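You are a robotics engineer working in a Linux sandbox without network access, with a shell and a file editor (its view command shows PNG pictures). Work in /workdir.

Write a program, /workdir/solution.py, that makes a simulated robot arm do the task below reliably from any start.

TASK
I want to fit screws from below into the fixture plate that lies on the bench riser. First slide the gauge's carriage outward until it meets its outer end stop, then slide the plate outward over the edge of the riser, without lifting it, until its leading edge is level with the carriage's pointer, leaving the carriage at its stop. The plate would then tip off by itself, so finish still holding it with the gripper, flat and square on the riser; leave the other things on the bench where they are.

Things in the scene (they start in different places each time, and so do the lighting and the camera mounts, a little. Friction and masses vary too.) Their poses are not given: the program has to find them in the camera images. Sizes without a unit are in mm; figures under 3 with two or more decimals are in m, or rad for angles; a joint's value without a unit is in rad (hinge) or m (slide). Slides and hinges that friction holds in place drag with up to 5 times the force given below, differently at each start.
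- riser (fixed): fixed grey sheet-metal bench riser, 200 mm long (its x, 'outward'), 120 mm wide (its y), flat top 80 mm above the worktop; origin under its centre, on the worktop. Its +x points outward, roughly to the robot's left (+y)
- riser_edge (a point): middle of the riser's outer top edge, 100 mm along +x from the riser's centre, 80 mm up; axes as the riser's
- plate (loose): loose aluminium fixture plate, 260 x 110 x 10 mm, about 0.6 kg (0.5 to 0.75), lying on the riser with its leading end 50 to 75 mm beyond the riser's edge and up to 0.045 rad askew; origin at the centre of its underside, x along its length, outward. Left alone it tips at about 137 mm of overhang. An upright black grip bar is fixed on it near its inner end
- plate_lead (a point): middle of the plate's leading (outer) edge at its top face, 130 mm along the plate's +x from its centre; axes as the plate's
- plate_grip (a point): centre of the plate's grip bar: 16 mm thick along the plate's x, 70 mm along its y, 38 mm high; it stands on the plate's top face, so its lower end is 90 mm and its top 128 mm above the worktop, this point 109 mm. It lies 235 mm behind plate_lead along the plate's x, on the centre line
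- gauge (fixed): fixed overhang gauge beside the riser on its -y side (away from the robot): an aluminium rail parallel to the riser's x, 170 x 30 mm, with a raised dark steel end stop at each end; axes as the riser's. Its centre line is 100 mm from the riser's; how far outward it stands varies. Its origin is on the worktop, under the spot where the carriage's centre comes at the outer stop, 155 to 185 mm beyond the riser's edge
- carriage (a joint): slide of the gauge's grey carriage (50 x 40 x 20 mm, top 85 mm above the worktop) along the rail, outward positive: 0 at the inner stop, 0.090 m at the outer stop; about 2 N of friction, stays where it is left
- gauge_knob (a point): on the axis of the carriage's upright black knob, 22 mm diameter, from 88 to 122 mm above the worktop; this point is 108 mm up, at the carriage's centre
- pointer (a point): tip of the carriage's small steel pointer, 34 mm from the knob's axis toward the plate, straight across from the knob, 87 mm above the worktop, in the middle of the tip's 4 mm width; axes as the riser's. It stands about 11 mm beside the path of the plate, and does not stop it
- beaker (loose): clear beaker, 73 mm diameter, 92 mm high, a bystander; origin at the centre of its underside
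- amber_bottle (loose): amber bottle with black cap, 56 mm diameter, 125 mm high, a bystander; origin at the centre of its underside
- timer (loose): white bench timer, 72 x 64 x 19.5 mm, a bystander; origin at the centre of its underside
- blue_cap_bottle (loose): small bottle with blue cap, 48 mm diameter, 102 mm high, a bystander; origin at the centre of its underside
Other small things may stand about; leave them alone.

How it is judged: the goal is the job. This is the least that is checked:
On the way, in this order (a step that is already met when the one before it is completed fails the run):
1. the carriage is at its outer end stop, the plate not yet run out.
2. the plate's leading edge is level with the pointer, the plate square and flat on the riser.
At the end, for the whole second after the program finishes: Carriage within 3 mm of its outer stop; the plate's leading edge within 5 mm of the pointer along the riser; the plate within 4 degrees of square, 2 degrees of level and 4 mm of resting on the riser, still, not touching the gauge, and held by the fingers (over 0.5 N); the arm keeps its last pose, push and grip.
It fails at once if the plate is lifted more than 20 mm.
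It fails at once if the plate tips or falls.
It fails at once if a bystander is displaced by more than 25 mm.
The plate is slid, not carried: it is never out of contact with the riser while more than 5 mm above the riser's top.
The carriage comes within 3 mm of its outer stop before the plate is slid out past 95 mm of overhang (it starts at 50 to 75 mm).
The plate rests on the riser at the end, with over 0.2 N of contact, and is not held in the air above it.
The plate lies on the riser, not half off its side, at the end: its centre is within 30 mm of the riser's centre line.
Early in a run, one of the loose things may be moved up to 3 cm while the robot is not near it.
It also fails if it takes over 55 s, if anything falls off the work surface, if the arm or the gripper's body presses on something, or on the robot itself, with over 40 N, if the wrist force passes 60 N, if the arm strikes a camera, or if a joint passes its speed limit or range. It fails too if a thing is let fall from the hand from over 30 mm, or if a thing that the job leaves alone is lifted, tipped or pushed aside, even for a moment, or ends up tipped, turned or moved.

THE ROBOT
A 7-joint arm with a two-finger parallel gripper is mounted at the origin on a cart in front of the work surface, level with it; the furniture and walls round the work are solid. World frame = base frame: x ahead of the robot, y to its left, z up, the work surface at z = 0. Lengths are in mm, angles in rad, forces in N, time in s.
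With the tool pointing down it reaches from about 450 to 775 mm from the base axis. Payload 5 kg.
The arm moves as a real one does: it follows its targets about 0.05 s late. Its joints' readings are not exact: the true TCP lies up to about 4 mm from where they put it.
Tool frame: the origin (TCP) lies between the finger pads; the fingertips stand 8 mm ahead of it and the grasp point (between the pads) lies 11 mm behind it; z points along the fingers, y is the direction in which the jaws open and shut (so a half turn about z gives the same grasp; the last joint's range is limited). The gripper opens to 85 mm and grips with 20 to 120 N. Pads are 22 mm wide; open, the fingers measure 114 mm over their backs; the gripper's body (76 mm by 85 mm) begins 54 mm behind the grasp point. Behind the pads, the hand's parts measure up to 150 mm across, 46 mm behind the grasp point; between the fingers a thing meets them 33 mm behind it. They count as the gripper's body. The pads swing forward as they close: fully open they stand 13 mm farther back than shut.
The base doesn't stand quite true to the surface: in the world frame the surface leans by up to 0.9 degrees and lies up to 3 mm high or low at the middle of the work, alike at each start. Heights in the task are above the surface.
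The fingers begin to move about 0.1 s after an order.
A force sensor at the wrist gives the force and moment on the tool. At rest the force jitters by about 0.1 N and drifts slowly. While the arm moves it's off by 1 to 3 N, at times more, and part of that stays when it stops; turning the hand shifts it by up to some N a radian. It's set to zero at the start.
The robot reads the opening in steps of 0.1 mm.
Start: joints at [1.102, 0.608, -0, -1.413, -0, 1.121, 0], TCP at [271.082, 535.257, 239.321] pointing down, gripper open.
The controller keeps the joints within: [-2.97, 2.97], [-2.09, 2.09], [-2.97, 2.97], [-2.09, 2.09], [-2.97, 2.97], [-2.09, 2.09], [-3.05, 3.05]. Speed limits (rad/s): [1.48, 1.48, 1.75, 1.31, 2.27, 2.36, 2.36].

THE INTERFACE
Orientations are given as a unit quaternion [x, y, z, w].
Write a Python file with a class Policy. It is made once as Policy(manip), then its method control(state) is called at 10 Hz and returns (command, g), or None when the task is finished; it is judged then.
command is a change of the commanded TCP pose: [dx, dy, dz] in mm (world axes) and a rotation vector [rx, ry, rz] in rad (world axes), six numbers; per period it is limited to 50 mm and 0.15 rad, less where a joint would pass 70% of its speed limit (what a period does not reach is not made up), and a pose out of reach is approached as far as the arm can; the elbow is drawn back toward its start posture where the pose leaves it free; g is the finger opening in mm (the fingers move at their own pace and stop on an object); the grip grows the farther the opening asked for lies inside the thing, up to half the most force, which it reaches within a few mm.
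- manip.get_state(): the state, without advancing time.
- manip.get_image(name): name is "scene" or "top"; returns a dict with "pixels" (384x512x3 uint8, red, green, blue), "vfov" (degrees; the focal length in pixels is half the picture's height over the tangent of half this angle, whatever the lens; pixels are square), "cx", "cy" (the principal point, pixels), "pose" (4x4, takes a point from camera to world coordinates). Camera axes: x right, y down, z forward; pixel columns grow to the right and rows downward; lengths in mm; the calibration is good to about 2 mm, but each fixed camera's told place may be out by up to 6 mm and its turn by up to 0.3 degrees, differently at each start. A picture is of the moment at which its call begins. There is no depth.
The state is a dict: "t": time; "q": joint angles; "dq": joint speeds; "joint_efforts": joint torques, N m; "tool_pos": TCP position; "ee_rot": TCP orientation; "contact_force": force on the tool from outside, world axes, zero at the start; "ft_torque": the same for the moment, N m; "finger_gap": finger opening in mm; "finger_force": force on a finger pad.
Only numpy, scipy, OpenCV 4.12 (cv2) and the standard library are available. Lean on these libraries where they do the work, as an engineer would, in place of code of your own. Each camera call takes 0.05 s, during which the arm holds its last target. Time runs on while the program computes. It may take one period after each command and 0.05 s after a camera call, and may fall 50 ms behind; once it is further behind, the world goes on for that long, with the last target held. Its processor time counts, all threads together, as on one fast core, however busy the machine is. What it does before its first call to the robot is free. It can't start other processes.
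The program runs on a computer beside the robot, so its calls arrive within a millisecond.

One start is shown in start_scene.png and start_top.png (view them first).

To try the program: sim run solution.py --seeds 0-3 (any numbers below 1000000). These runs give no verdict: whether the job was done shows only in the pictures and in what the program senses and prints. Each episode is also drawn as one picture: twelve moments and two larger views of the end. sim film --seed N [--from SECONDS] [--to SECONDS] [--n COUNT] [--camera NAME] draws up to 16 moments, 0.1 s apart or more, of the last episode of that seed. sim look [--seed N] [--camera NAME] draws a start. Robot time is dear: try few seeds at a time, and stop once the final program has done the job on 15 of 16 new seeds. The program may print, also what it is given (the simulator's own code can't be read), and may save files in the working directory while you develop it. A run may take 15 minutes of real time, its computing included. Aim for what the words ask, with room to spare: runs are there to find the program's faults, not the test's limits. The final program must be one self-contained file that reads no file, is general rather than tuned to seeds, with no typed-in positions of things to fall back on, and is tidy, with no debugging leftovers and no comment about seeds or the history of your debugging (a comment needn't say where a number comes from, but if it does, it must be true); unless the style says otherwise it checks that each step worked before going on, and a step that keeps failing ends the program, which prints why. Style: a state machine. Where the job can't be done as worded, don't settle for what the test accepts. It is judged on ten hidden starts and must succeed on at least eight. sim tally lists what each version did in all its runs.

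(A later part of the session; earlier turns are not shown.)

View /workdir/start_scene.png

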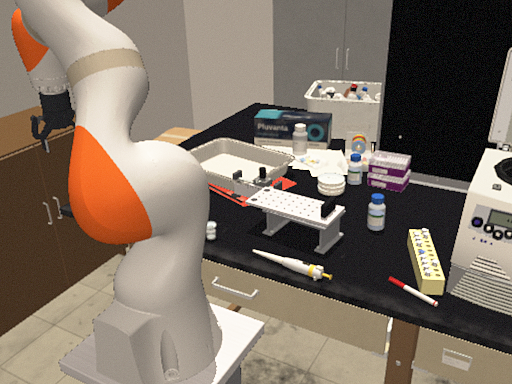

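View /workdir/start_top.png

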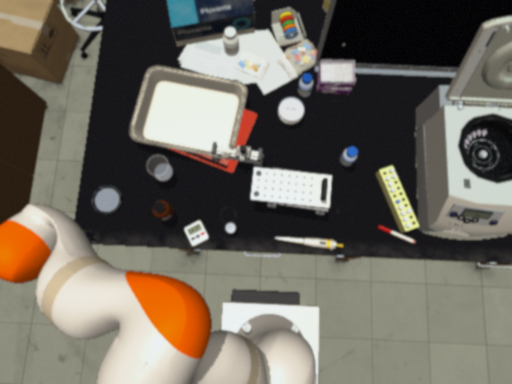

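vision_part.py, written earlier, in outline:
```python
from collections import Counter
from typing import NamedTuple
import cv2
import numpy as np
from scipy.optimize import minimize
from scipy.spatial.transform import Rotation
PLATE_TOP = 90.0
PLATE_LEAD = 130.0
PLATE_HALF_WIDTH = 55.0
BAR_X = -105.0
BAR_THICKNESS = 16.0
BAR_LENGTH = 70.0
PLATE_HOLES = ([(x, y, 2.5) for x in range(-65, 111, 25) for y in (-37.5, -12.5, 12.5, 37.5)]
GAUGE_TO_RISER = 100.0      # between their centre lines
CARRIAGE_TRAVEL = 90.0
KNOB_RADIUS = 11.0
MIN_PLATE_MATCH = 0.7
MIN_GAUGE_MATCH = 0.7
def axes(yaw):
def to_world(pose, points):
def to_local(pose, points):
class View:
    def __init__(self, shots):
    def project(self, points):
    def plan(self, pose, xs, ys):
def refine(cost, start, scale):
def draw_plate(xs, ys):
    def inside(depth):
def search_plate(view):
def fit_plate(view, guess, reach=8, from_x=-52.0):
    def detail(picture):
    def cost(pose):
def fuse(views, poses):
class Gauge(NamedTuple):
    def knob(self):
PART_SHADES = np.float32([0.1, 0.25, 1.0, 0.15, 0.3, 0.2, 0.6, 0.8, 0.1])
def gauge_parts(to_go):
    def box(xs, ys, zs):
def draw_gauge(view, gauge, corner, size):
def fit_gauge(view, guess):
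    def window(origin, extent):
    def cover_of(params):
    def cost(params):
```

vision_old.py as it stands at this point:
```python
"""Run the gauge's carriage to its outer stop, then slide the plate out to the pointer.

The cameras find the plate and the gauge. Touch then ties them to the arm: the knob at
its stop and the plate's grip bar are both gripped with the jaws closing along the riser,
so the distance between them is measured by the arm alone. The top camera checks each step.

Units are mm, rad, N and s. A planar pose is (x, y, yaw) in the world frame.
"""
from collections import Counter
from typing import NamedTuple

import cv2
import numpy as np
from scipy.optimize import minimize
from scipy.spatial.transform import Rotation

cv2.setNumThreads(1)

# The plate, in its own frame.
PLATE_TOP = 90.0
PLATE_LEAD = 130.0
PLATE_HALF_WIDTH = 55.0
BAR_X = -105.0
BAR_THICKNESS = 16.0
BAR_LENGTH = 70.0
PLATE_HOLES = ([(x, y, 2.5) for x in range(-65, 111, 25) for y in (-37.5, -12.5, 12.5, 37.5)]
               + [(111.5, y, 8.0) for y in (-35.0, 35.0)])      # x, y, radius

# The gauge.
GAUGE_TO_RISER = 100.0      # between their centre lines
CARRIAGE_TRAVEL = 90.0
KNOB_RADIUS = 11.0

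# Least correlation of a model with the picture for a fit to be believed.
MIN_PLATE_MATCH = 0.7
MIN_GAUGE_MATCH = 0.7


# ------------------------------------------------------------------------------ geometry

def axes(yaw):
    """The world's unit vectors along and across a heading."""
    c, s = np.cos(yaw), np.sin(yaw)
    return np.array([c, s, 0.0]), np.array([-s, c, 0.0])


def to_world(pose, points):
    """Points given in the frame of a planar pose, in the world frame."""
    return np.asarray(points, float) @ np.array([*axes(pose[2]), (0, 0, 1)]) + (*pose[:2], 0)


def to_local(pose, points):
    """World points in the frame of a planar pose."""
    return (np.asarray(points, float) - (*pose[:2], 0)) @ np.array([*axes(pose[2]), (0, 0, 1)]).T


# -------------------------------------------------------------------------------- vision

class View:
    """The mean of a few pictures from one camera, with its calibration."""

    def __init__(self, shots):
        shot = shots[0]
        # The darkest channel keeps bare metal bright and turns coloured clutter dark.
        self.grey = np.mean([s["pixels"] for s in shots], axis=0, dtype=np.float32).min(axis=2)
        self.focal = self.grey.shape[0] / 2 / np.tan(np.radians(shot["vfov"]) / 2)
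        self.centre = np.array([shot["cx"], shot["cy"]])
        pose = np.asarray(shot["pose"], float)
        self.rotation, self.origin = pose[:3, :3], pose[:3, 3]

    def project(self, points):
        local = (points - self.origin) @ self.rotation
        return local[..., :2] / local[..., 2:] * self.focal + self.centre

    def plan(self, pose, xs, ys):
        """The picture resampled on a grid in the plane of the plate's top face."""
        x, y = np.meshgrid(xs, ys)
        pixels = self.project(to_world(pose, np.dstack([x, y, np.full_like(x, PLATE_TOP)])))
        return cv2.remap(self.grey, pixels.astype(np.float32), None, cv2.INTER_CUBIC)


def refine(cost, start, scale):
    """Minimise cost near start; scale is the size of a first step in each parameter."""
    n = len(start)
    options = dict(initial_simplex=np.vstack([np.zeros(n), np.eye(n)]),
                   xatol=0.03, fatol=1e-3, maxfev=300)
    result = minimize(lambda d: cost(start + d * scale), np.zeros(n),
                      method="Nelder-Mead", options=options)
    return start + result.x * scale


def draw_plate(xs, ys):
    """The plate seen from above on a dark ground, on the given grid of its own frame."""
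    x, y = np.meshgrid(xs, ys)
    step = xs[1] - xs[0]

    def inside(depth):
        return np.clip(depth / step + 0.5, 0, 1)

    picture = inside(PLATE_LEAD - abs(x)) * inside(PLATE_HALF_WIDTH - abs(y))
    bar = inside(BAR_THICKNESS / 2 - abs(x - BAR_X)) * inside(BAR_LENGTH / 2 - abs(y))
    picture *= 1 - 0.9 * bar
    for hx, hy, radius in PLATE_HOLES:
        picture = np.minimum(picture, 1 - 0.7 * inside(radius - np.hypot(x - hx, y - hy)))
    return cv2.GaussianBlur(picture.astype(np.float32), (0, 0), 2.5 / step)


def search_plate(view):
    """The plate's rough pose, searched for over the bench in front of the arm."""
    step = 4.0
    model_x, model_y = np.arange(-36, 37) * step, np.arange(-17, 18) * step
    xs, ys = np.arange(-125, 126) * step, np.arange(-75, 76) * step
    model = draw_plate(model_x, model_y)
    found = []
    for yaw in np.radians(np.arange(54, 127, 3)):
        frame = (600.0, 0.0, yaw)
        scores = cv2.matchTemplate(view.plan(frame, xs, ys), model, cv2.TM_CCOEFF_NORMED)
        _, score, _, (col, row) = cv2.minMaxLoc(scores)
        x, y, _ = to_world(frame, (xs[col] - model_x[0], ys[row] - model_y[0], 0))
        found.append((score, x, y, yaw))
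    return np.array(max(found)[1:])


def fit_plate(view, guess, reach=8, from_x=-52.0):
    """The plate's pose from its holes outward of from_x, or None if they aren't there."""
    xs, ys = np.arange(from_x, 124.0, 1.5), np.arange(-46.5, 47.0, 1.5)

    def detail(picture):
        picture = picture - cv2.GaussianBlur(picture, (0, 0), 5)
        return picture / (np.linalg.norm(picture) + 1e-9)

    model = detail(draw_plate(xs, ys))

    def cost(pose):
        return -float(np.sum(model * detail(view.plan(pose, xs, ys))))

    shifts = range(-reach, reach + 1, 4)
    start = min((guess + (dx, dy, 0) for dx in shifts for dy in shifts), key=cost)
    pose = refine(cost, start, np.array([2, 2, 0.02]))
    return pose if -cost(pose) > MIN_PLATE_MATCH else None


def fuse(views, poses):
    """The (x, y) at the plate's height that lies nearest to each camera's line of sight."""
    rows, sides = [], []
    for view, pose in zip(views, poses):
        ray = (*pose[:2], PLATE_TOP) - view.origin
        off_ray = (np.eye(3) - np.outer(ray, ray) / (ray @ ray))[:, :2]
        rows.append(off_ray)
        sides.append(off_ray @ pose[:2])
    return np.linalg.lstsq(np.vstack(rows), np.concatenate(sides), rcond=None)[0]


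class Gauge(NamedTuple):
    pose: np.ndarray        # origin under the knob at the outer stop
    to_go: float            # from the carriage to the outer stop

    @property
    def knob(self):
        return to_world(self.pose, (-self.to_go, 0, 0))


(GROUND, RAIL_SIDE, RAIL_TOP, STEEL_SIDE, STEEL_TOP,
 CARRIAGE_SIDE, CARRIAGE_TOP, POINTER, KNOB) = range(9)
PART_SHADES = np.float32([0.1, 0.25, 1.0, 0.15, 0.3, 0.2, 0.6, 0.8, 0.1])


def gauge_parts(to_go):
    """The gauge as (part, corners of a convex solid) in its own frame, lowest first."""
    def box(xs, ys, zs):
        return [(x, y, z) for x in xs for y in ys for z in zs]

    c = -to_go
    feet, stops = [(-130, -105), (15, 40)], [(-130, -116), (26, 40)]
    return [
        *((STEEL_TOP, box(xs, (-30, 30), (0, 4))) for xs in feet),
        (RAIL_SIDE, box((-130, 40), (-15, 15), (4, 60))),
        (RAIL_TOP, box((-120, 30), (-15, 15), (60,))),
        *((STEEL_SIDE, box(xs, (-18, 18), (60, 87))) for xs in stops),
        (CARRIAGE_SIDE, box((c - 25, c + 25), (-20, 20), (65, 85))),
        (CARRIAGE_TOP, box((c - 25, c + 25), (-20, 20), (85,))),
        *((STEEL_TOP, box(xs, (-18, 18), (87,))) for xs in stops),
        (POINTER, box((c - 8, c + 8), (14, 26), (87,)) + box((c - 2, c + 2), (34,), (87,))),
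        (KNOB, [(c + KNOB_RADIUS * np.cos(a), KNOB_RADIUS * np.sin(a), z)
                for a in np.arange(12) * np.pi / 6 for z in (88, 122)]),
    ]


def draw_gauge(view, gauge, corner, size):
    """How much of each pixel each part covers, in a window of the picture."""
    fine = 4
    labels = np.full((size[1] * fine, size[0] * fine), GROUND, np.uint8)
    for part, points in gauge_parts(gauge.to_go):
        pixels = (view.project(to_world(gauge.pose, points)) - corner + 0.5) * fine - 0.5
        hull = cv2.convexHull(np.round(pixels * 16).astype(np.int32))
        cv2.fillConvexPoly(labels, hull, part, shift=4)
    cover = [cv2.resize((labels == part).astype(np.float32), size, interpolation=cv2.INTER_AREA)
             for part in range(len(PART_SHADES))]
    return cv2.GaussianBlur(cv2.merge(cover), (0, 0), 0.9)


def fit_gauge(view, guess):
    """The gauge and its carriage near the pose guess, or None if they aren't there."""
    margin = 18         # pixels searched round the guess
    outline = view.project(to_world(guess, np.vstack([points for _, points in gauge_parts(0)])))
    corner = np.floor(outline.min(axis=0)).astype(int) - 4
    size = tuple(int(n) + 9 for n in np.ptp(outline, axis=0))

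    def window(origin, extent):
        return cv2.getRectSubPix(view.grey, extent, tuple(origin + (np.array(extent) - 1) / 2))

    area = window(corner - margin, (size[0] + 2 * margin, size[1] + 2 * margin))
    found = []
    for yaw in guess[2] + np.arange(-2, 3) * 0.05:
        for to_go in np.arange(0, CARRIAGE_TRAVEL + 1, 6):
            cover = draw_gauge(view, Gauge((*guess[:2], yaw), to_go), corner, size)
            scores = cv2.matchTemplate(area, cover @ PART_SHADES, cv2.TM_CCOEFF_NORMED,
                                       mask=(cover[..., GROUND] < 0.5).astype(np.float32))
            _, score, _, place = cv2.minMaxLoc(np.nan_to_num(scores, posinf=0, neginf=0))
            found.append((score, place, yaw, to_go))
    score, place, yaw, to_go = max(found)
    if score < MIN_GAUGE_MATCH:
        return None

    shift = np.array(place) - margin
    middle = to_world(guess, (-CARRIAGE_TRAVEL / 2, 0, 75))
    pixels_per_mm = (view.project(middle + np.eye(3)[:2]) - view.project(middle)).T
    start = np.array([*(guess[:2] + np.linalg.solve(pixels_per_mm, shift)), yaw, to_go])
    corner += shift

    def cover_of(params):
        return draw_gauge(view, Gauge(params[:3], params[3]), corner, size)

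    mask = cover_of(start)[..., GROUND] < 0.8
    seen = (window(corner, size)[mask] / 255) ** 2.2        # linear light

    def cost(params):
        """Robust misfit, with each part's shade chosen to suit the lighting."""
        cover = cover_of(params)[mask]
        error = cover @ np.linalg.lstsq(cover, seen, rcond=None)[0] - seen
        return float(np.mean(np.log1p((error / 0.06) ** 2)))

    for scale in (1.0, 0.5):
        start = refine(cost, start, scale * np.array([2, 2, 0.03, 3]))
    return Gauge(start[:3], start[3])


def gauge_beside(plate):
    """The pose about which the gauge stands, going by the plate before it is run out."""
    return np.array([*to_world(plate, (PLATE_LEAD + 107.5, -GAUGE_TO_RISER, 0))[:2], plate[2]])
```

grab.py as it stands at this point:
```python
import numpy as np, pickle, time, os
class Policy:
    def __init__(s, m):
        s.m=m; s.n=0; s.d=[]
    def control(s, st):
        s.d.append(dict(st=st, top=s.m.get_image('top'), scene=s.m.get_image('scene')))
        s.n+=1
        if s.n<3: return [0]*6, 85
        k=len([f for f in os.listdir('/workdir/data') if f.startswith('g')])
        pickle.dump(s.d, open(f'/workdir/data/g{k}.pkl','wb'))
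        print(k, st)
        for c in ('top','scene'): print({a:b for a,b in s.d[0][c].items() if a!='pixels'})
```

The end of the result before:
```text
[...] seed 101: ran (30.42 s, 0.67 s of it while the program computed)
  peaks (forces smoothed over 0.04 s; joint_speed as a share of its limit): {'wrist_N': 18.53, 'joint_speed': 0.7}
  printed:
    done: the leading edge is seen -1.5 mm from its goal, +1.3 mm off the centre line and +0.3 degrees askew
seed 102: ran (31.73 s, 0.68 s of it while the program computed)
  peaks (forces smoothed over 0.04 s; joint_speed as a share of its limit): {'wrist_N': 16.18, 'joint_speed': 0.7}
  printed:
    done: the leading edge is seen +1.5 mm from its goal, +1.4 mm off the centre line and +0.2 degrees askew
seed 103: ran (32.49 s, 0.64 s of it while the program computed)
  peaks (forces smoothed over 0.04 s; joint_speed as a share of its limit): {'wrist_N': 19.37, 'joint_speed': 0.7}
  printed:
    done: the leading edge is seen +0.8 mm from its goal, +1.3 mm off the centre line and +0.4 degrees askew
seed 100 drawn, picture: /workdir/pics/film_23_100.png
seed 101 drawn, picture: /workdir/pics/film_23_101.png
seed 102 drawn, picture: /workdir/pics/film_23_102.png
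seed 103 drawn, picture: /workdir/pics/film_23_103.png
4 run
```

```bash
cd /workdir; cat > ends.py <<'E'
import cv2,glob,sys,numpy as np
R=[]
for s in range(int(sys.argv[1]),int(sys.argv[2])+1):
    im=cv2.imread(sorted(glob.glob(f'pics/film_*_{s}.png'))[-1])
    r=cv2.resize(np.hstack([im[825:965,205:345],im[830:970,815:1015]]),None,fx=2.6,fy=2.6,interpolation=cv2.INTER_CUBIC)
    r=(255*(r/255)**.75).astype(np.uint8);cv2.putText(r,str(s),(5,20),0,.7,(0,255,0),2);R.append(r)
cv2.imwrite('z.png',np.vstack([np.hstack(R[i:i+2]) for i in range(0,len(R),2)]))
E
python3 ends.py 100 103
```

View /workdir/z.png

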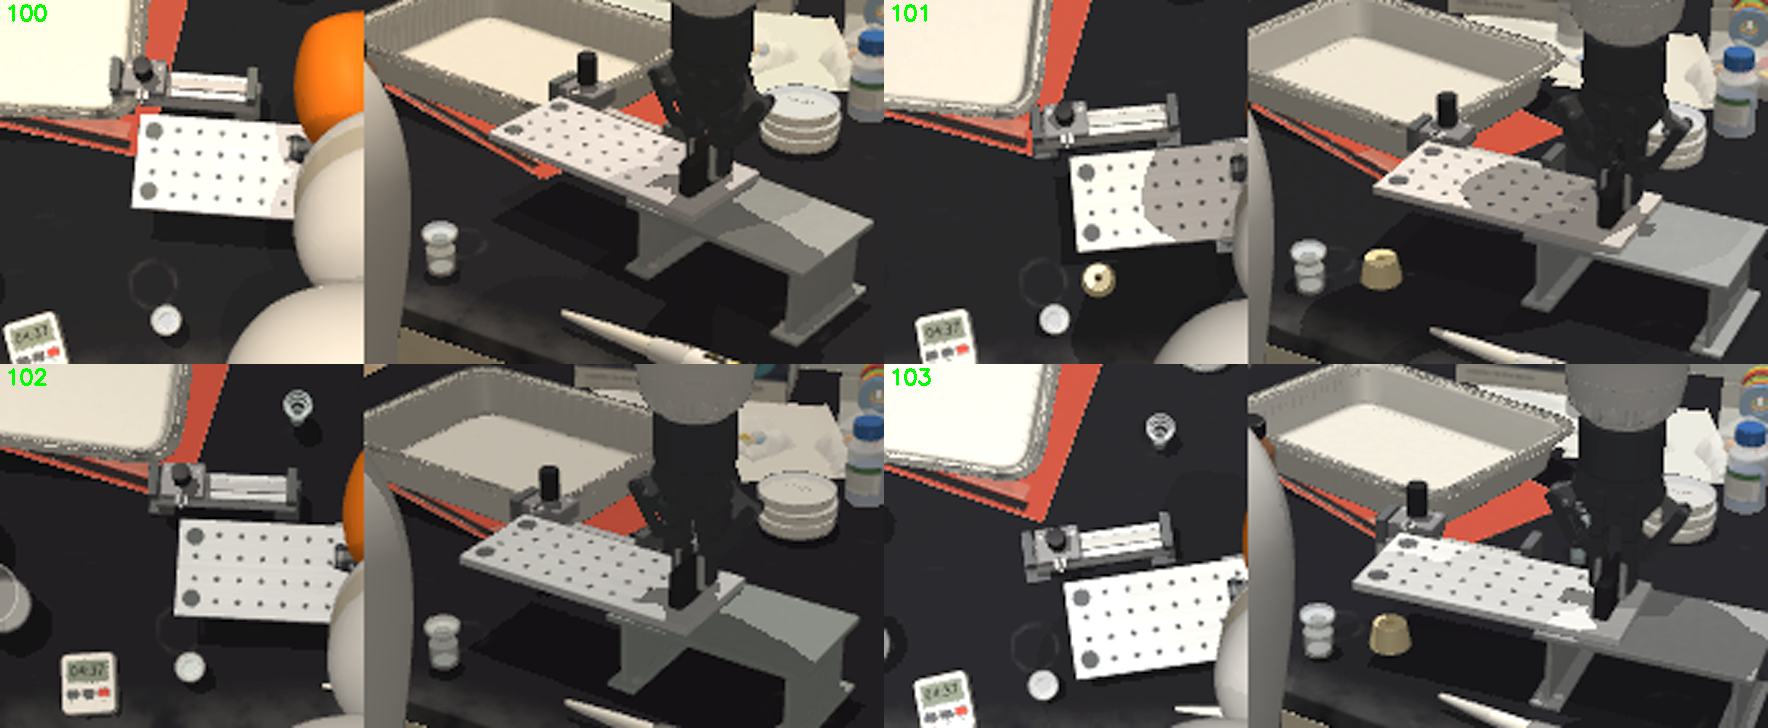

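```bash
cd /workdir; sim run solution.py --seeds 104-109 | grep -v drawn
```

```text
seed 104: ran (30.99 s, 0.74 s of it while the program computed)
  peaks (forces smoothed over 0.04 s; joint_speed as a share of its limit): {'wrist_N': 17.02, 'joint_speed': 0.66}
  printed:
    done: the leading edge is seen -0.2 mm from its goal, +1.8 mm off the centre line and +0.2 degrees askew
seed 105: ran (32.17 s, 0.72 s of it while the program computed)
  peaks (forces smoothed over 0.04 s; joint_speed as a share of its limit): {'wrist_N': 17.06, 'joint_speed': 0.7}
  printed:
    done: the leading edge is seen +1.1 mm from its goal, +0.3 mm off the centre line and +0.2 degrees askew
seed 106: ran (55.08 s, 1.68 s of it while the program computed)
  peaks (forces smoothed over 0.04 s; joint_speed as a share of its limit): {'wrist_N': 20.86, 'joint_speed': 0.7}
  printed:
    grip_bar: the jaws closed to 7 mm instead of 16; trying again
    grip_bar: the jaws closed to 7 mm instead of 16; trying again
    grip_bar: the jaws closed to 7 mm instead of 16; trying again
    grip_bar: the jaws closed to 7 mm instead of 16; giving up
seed 107: ran (33.94 s, 0.69 s of it while the program computed)
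  peaks (forces smoothed over 0.04 s; joint_speed as a share of its limit): {'wrist_N': 15.88, 'joint_speed': 0.7}
  printed:
    done: the leading edge is seen -0.2 mm from its goal, +1.2 mm off the centre line and +0.3 degrees askew
seed 108: ran (32.66 s, 0.71 s of it while the program computed)
  peaks (forces smoothed over 0.04 s; joint_speed as a share of its limit): {'wrist_N': 16.72, 'joint_speed': 0.7}
  printed:
    done: the leading edge is seen +2.0 mm from its goal, +1.6 mm off the centre line and +0.4 degrees askew
seed 109: ran (31.66 s, 0.71 s of it while the program computed)
  peaks (forces smoothed over 0.04 s; joint_speed as a share of its limit): {'wrist_N': 16.06, 'joint_speed': 0.7}
  printed:
    done: the leading edge is seen +0.2 mm from its goal, +1.7 mm off the centre line and +0.4 degrees askew
6 run
```

```bash
cd /workdir; cp pics/film_*_106.png z.png; sim run grab.py --seeds 106 | head -1; ls data; cat > t106.py <<'E'
from vision_part import *
import pickle,vision_part as V
d=pickle.load(open('data/g8.pkl','rb'))
top,sc=[View([x[c] for x in d]) for c in('top','scene')]
o=V.refine
def rf(c,s,k):
    r=o(c,s,k);print(s.round(3),r.round(3),round(-c(r),2));return r
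V.refine=rf
g=search_plate(top);print(g);p=fit_plate(top,g);fit_plate(sc,p,20);print(fit_gauge(top,gauge_beside(p)))
xs,ys=np.arange(-200,300,.5),np.arange(-150,100,.5)
cv2.imwrite('z2.png',np.vstack([top.plan(p,xs,ys),sc.plan(p,xs,ys)]).clip(0,255).astype(np.uint8))
E
python3 t106.py
```

View /workdir/z.png

View /workdir/z2.png

```text
seed 106: ran (1.8 s)
g0.pkl
g1.pkl
g2.pkl
g3.pkl
g4.pkl
g5.pkl
g6.pkl
g7.pkl
g8.pkl
r0_26790.pkl
r1_26790.pkl
r2_26790.pkl
r3_25211.pkl
r4_26767.pkl
r5_26899.pkl
r6_24433.pkl
[ 527.29526913 -164.42026064    1.51843645]
[ 527.295 -160.42     1.518] [ 528.992 -161.575    1.515] 0.95
[ 540.992 -153.575    1.515] [ 539.686 -152.656    1.51 ] 0.88
[624.685  93.613   1.615  48.   ] [628.152  92.532   1.584  46.786] -0.19
[628.152  92.532   1.584  46.786] [628.155  92.497   1.583  47.371] -0.19
Gauge(pose=array([628.15488872,  92.49690649,   1.58285042]), to_go=np.float64(47.370572839027304))
```

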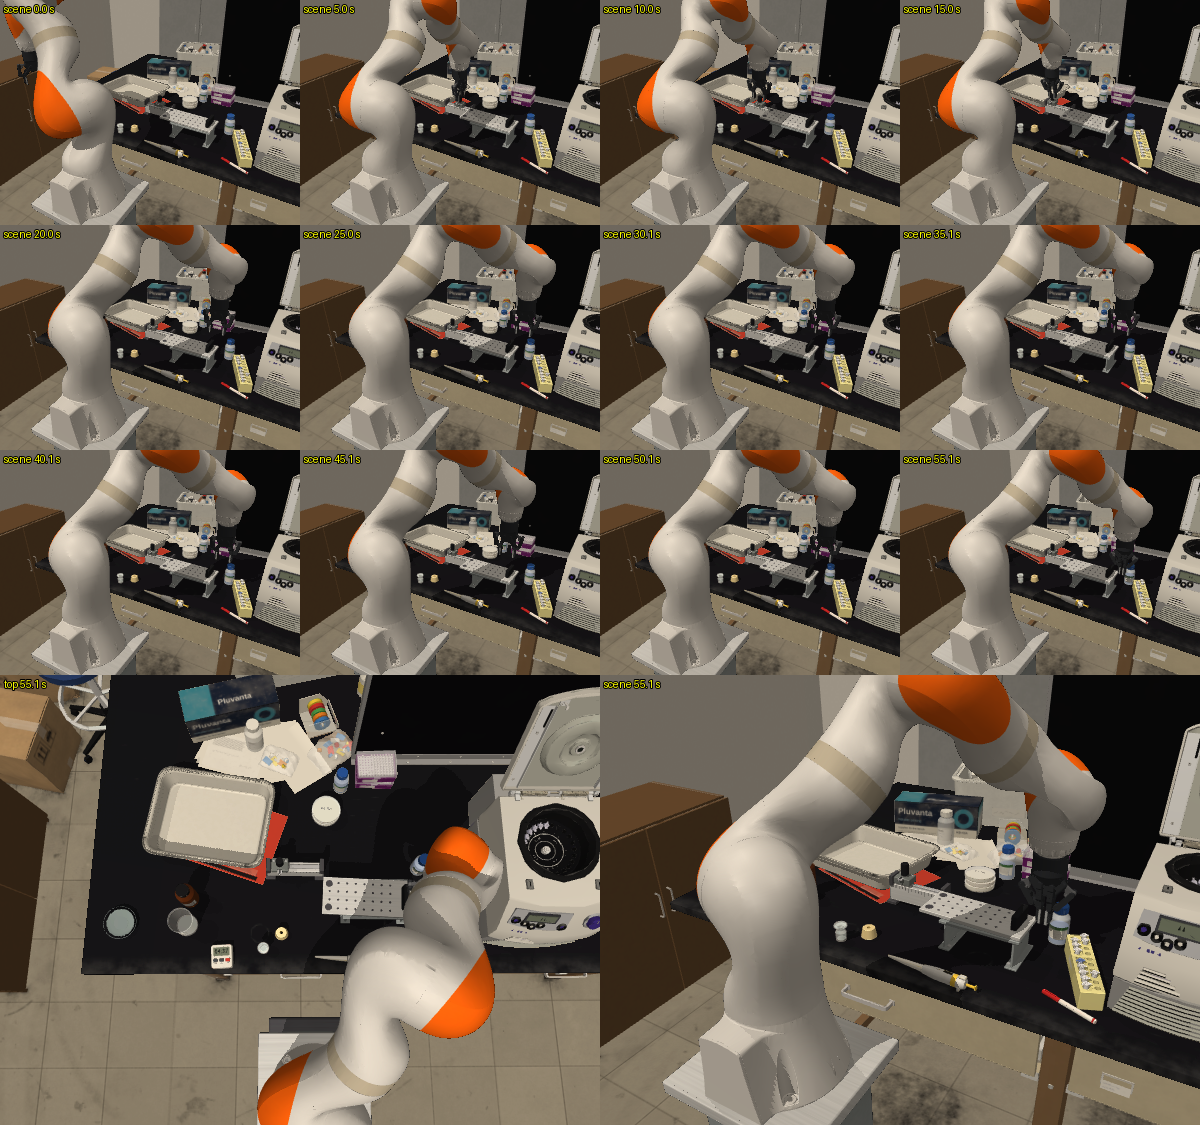

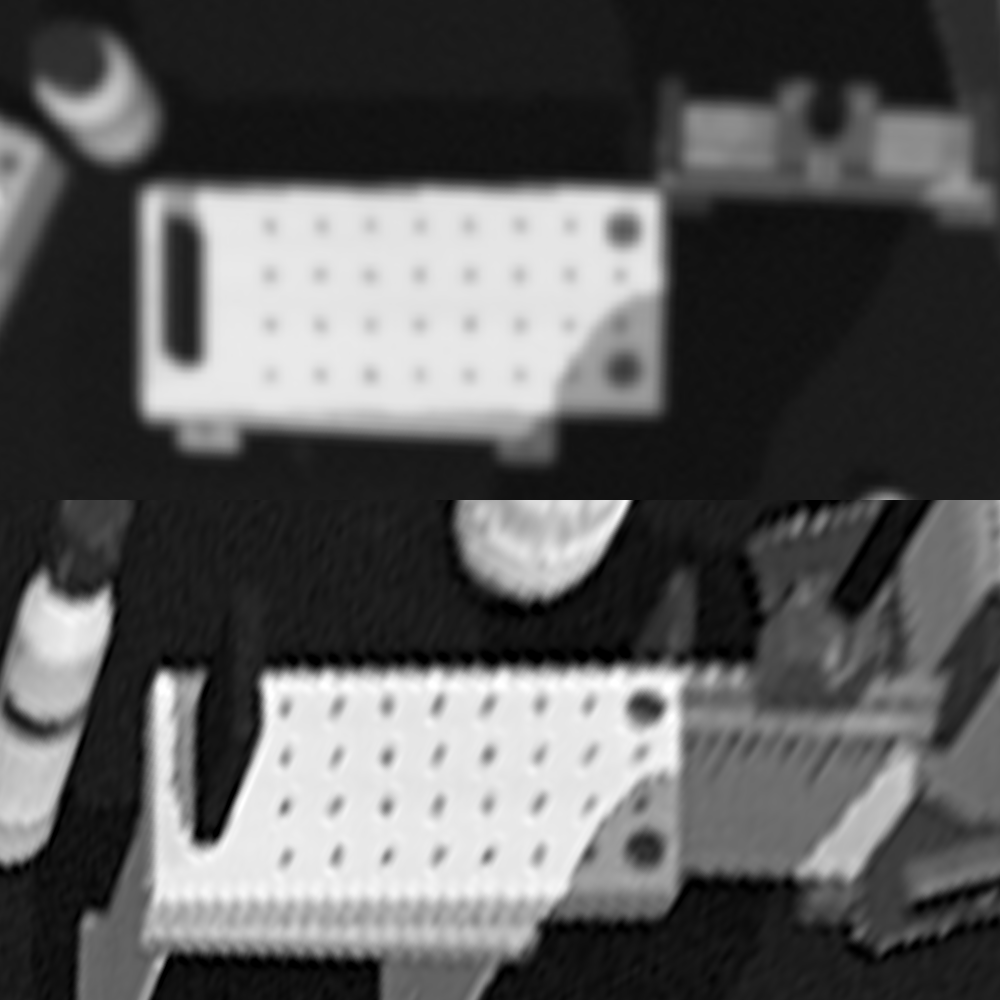

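```bash
cd /workdir; cat solution.py log_part.py - > fault.py <<'E'

_L=Policy
class Policy(_L):
    def grip_bar(s):
        yield from s.wait(1)
E
sim run fault.py --seeds 106; python3 - <<'E'
from vision_part import *
import pickle,glob
d=pickle.load(open(glob.glob('data/r7_*')[0],'rb'));R=[]
for i in(0,2):
    v=View.__new__(View);v.__dict__=d['V'][i][2];R.append(v.plan((529,-161,d['yaw']),np.arange(-150,380,.5),np.arange(-150,70,.5)))
cv2.imwrite('z2.png',np.vstack(R).clip(0,255).astype(np.uint8))
E
```

View /workdir/z2.png

```text
seed 106: ran (19.65 s, 0.7 s of it while the program computed)
  peaks (forces smoothed over 0.04 s; joint_speed as a share of its limit): {'wrist_N': 20.86, 'joint_speed': 0.7}
  printed:
    [0.0] -> survey [271.1 535.3 239.3] F [0. 0. 0.]
    [0.1] -> touch_knob [271.1 535.3 239.3] F [ 0.  -0.2  0.2] [628.955  92.365   1.578] 47.3 off [1.6 3.1 0. ] yaw 1.578 None
    [7.9] -> grip_knob [631.8  48.1 107.6] F [-0.   0.1 -0.1]
    [11.8] -> run_carriage [632.1  56.5 108.2] F [-2.1 -9.9 17.6]
    [15.8] -> withdraw [632.9  93.9 108.8] F [ 1.1 -5.2 -0.9]
    [17.6] -> check_carriage [547.3 291.8 205. ] F [-0.   0.4  0.1]
    [17.7] -> grip_bar [546.3 294.1 205.3] F [-0.3  0.1  0.3] [617.342 139.943   1.584] -4.6 off [ 15.6 -50.6   0. ] yaw 1.547 [ 528.975 -161.52     1.513]
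    [18.2] -> None [546.5 293.7 205.3] F [ 0.1 -0.3  0.5]
    /workdir/data/r7_23432.pkl
seed 106 drawn, picture: /workdir/pics/film_31_106.png
1 run
```

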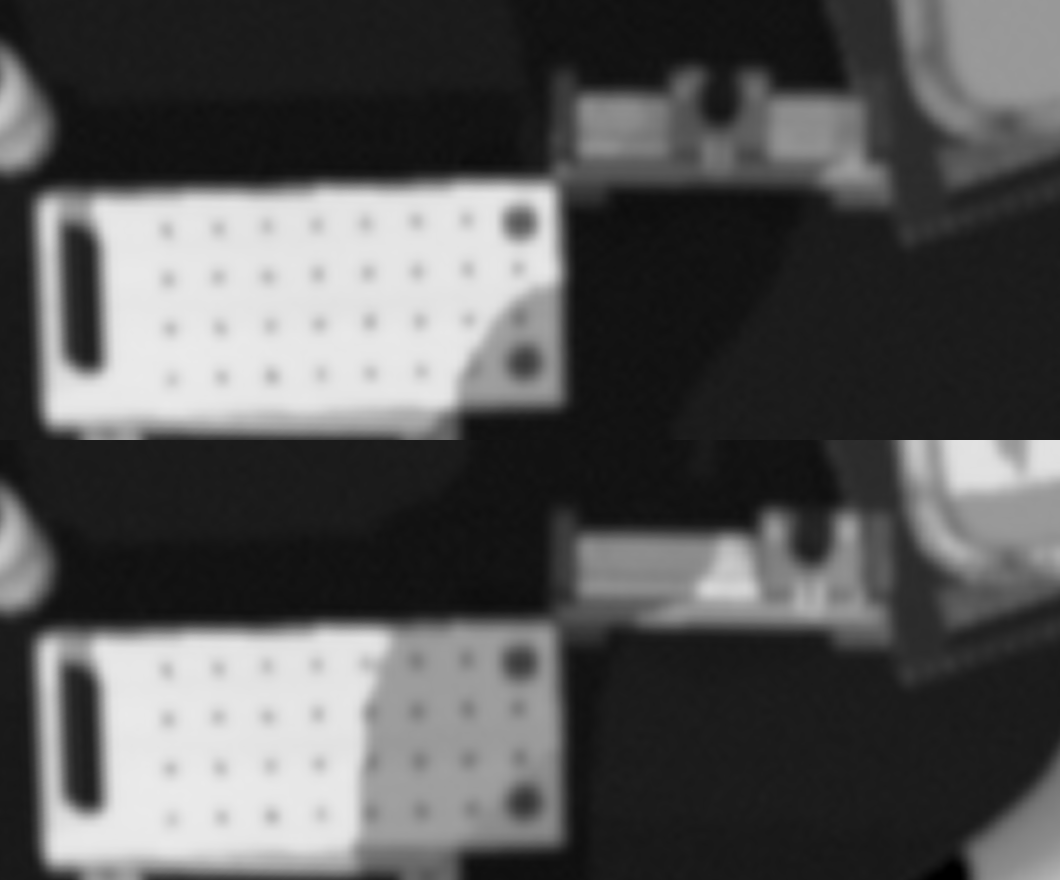

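```bash
cd /workdir; cp vision_part.py vision_old.py; python3 - <<'E'
s=open('vision_part.py').read()
a=s.index("(GROUND, RAIL_SIDE");b=s.index("def gauge_parts")
s=s[:a]+'''# Typical grey levels of the gauge's parts.
GROUND, RAIL_SIDE, RAIL_TOP, STEEL_SIDE, STEEL_TOP = 25, 80, 230, 45, 80
CARRIAGE_SIDE, CARRIAGE_TOP, POINTER, KNOB = 60, 150, 200, 35


'''+s[b:]
s=s.replace("(part, corners of","(grey, corners of")
a=s.index("def draw_gauge");b=s.index("def gauge_beside")
s=s[:a]+'''def draw_gauge(view, gauge, corner, size):
    """The gauge as the camera would see it, in a window of the picture."""
    fine = 6
    picture = np.full((size[1] * fine, size[0] * fine), GROUND, np.float32)
    for grey, points in gauge_parts(gauge.to_go):
        pixels = (view.project(to_world(gauge.pose, points)) - corner + 0.5) * fine - 0.5
        hull = cv2.convexHull(np.round(pixels * 16).astype(np.int32))
        cv2.fillConvexPoly(picture, hull, grey, shift=4)
    light = cv2.resize(picture ** 2, size, interpolation=cv2.INTER_AREA)
    return np.sqrt(cv2.GaussianBlur(light, (0, 0), 0.8))


def edges(picture):
    """Edge directions of at most unit length, much the same in light and in shadow."""
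    slope = np.dstack(np.gradient(np.log(picture + 20)))
    return slope / np.sqrt(np.sum(slope ** 2, axis=2, keepdims=True) + 0.1 ** 2)


def fit_gauge(view, guess, margin, turns):
    """The gauge and its carriage, or None if they aren't there.

    The search covers margin pixels round the pose guess, and the given turns from it.
    """
    outline = view.project(to_world(guess, np.vstack([points for _, points in gauge_parts(0)])))
    corner = np.floor(outline.min(axis=0)).astype(int) - 6
    size = tuple(int(n) + 13 for n in np.ptp(outline, axis=0))

    def seen(origin, extent):
        centre = origin + (np.array(extent) - 1) / 2
        return edges(cv2.getRectSubPix(view.grey, extent, tuple(centre)))

    def model(params):
        return edges(draw_gauge(view, Gauge(params[:3], params[3]), corner, size))

    area = seen(corner - margin, (size[0] + 2 * margin, size[1] + 2 * margin))
    found = []
    for yaw in guess[2] + np.array(turns):
        for to_go in np.arange(0, CARRIAGE_TRAVEL + 1, 6):
            drawn = model((*guess[:2], yaw, to_go))
            _, score, _, place = cv2.minMaxLoc(cv2.matchTemplate(area, drawn, cv2.TM_CCORR))
            found.append((score / np.linalg.norm(drawn), place, yaw, to_go))
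    _, place, yaw, to_go = max(found)

    shift = np.array(place) - margin
    middle = to_world(guess, (-CARRIAGE_TRAVEL / 2, 0, 75))
    pixels_per_mm = (view.project(middle + np.eye(3)[:2]) - view.project(middle)).T
    params = np.array([*(guess[:2] + np.linalg.solve(pixels_per_mm, shift)), yaw, to_go])
    corner += shift
    window = seen(corner, size)

    def cost(params):
        drawn = model(params)
        return -float(np.sum(drawn * window) / np.linalg.norm(drawn))

    for scale in (1.0, 0.5):
        params = refine(cost, params, scale * np.array([2, 2, 0.03, 3]))
    match = -cost(params) / np.linalg.norm(model(params))
    return Gauge(params[:3], params[3]) if match > MIN_GAUGE_MATCH else None


'''+s[b:]
s=s.replace("MIN_GAUGE_MATCH = 0.7","MIN_GAUGE_MATCH = 0.45")
open('vision_part.py','w').write(s)
E
cat > st.py <<'E'
import vision_part as V,vision_old as O,pickle,glob,time,re
src=open('vision_part.py').read().replace("    return Gauge(params[:3], params[3]) if","    M.append(match)\n    return Gauge(params[:3], params[3]) if");M=[];exec(src)
np.set_printoptions(suppress=True,linewidth=200,precision=3)
rng=np.random.default_rng(0);T=np.arange(-2,3)*.05
def mk(dd):
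    v=View.__new__(View);v.__dict__=dict(dd);return v
def shade(v,P):
    w=mk(v.__dict__);c=v.project(P)+rng.normal(0,8,2);a=rng.uniform(0,6.28);r=rng.uniform(25,80);Y,X=np.mgrid[:384,:512]
    m=cv2.GaussianBlur((np.hypot(X-c[0]-r*np.cos(a),Y-c[1]-r*np.sin(a))<r).astype(np.float32),(0,0),.9);w.grey=(v.grey*(1-m*rng.uniform(.3,.5))).astype(np.float32);return w
items=[(f'g{k}',View([x['top'] for x in pickle.load(open(f'data/g{k}.pkl','rb'))]),None) for k in range(len(glob.glob('data/g*')))]
for fn in sorted(glob.glob('data/r[2-7]_*')):
    d=pickle.load(open(fn,'rb'));items+=[(fn[5:7],mk(d['V'][2][2]),d['yaw'])]
for n,v,y in items:
    p=fit_plate(v,search_plate(v));t=time.time();g=fit_gauge(v,gauge_beside(p),18,T);t=time.time()-t;m=M[-1];o=O.fit_gauge(v,gauge_beside(p));E=[];bad=0;M.clear()
    for i in range(10):
        w=shade(v,to_world(g.pose,(-45,0,70)) if i<7 else to_world(p,(0,0,90)));q=fit_plate(w,search_plate(w))
        h=None if q is None else fit_gauge(w,gauge_beside(q+[*rng.uniform(-20,20,2),0]),18,T)
        if h is None:bad+=1
        else:E.append([*(h.knob-g.knob)[:2],h.pose[2]-g.pose[2],h.to_go-g.to_go,np.linalg.norm(q-p)])
    mm=min(M);fit_gauge(v,g.pose+[130,0,0],18,T)
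    print(n,g.pose,f'{g.to_go:.1f} m {m:.2f} {mm:.2f} false {M[-1]:.2f} t{t:.2f}','touch',y and round(y,3),'vs old',o and (g.knob-o.knob)[:2].round(1),'bad',bad,abs(np.array(E)).max(0))
E
OMP_NUM_THREADS=1 python3 st.py
```

```text
g0 [664.247  93.923   1.371] 50.5 m 0.85 0.81 false 0.24 t0.25 touch None vs old [0.4 0.3] bad 0 [0.124 0.762 0.01  1.198 0.174]
g1 [548.719 209.023   1.729] 75.5 m 0.88 0.83 false 0.36 t0.24 touch None vs old [-0.2 -1.1] bad 0 [0.215 0.302 0.006 0.589 0.112]
g2 [634.771  97.156   1.397] 69.3 m 0.83 0.79 false 0.25 t0.22 touch None vs old [0.5 2.1] bad 0 [0.526 0.92  0.012 1.537 0.205]
g3 [567.691  95.425   1.597] 71.7 m 0.85 0.79 false 0.13 t0.23 touch None vs old [0.2 0.3] bad 0 [1.408 0.463 0.012 1.596 0.237]
g4 [665.788 124.095   1.38 ] 71.5 m 0.70 0.65 false 0.18 t0.23 touch None vs old [ 0.5 -0.1] bad 0 [0.516 0.79  0.005 1.397 0.457]
g5 [641.391 152.373   1.442] 71.1 m 0.70 0.67 false 0.18 t0.22 touch None vs old [ 0.2 -0.4] bad 0 [0.361 0.397 0.025 0.89  0.17 ]
g6 [617.513 128.833   1.516] 90.1 m 0.73 0.69 false 0.16 t0.22 touch None vs old [0.3 0.3] bad 0 [0.987 1.248 0.027 1.36  0.272]
g7 [638.755 170.232   1.452] 79.7 m 0.66 0.62 false 0.15 t0.21 touch None vs old [ 0.2 -0.1] bad 0 [0.357 0.486 0.025 1.144 0.199]
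g8 [630.495  90.692   1.562] 45.0 m 0.75 0.70 false 0.26 t0.21 touch None vs old [1.4 0.6] bad 0 [0.526 0.968 0.018 1.542 0.357]
r2 [664.96   94.434   1.364] -0.3 m 0.85 0.82 false 0.24 t0.25 touch 1.374 vs old [0.6 1.5] bad 0 [0.484 0.564 0.007 1.852 0.262]
r3 [617.37  127.137   1.516] -0.9 m 0.71 0.67 false 0.17 t0.25 touch 1.515 vs old [-0.5 -0.4] bad 0 [1.05  0.638 0.014 1.057 0.249]
r4 [548.389 209.311   1.734] 1.3 m 0.84 0.79 false 0.36 t0.24 touch 1.745 vs old [0.3 0. ] bad 0 [0.616 0.571 0.015 1.222 0.382]
r5 [639.633 170.652   1.448] 2.1 m 0.66 0.62 false 0.21 t0.22 touch 1.455 vs old [ 0.8 -0.1] bad 0 [1.746 0.322 0.013 2.341 0.398]
r6 [639.797 151.814   1.466] -0.2 m 0.68 0.63 false 0.13 t0.22 touch 1.479 vs old [0.5 0.1] bad 0 [1.039 0.265 0.023 2.11  0.24 ]
r7 [630.086  90.208   1.56 ] -1.2 m 0.76 0.73 false 0.23 t0.22 touch 1.547 vs old [-1.5 -0.4] bad 0 [0.801 0.676 0.009 2.696 0.154]
```

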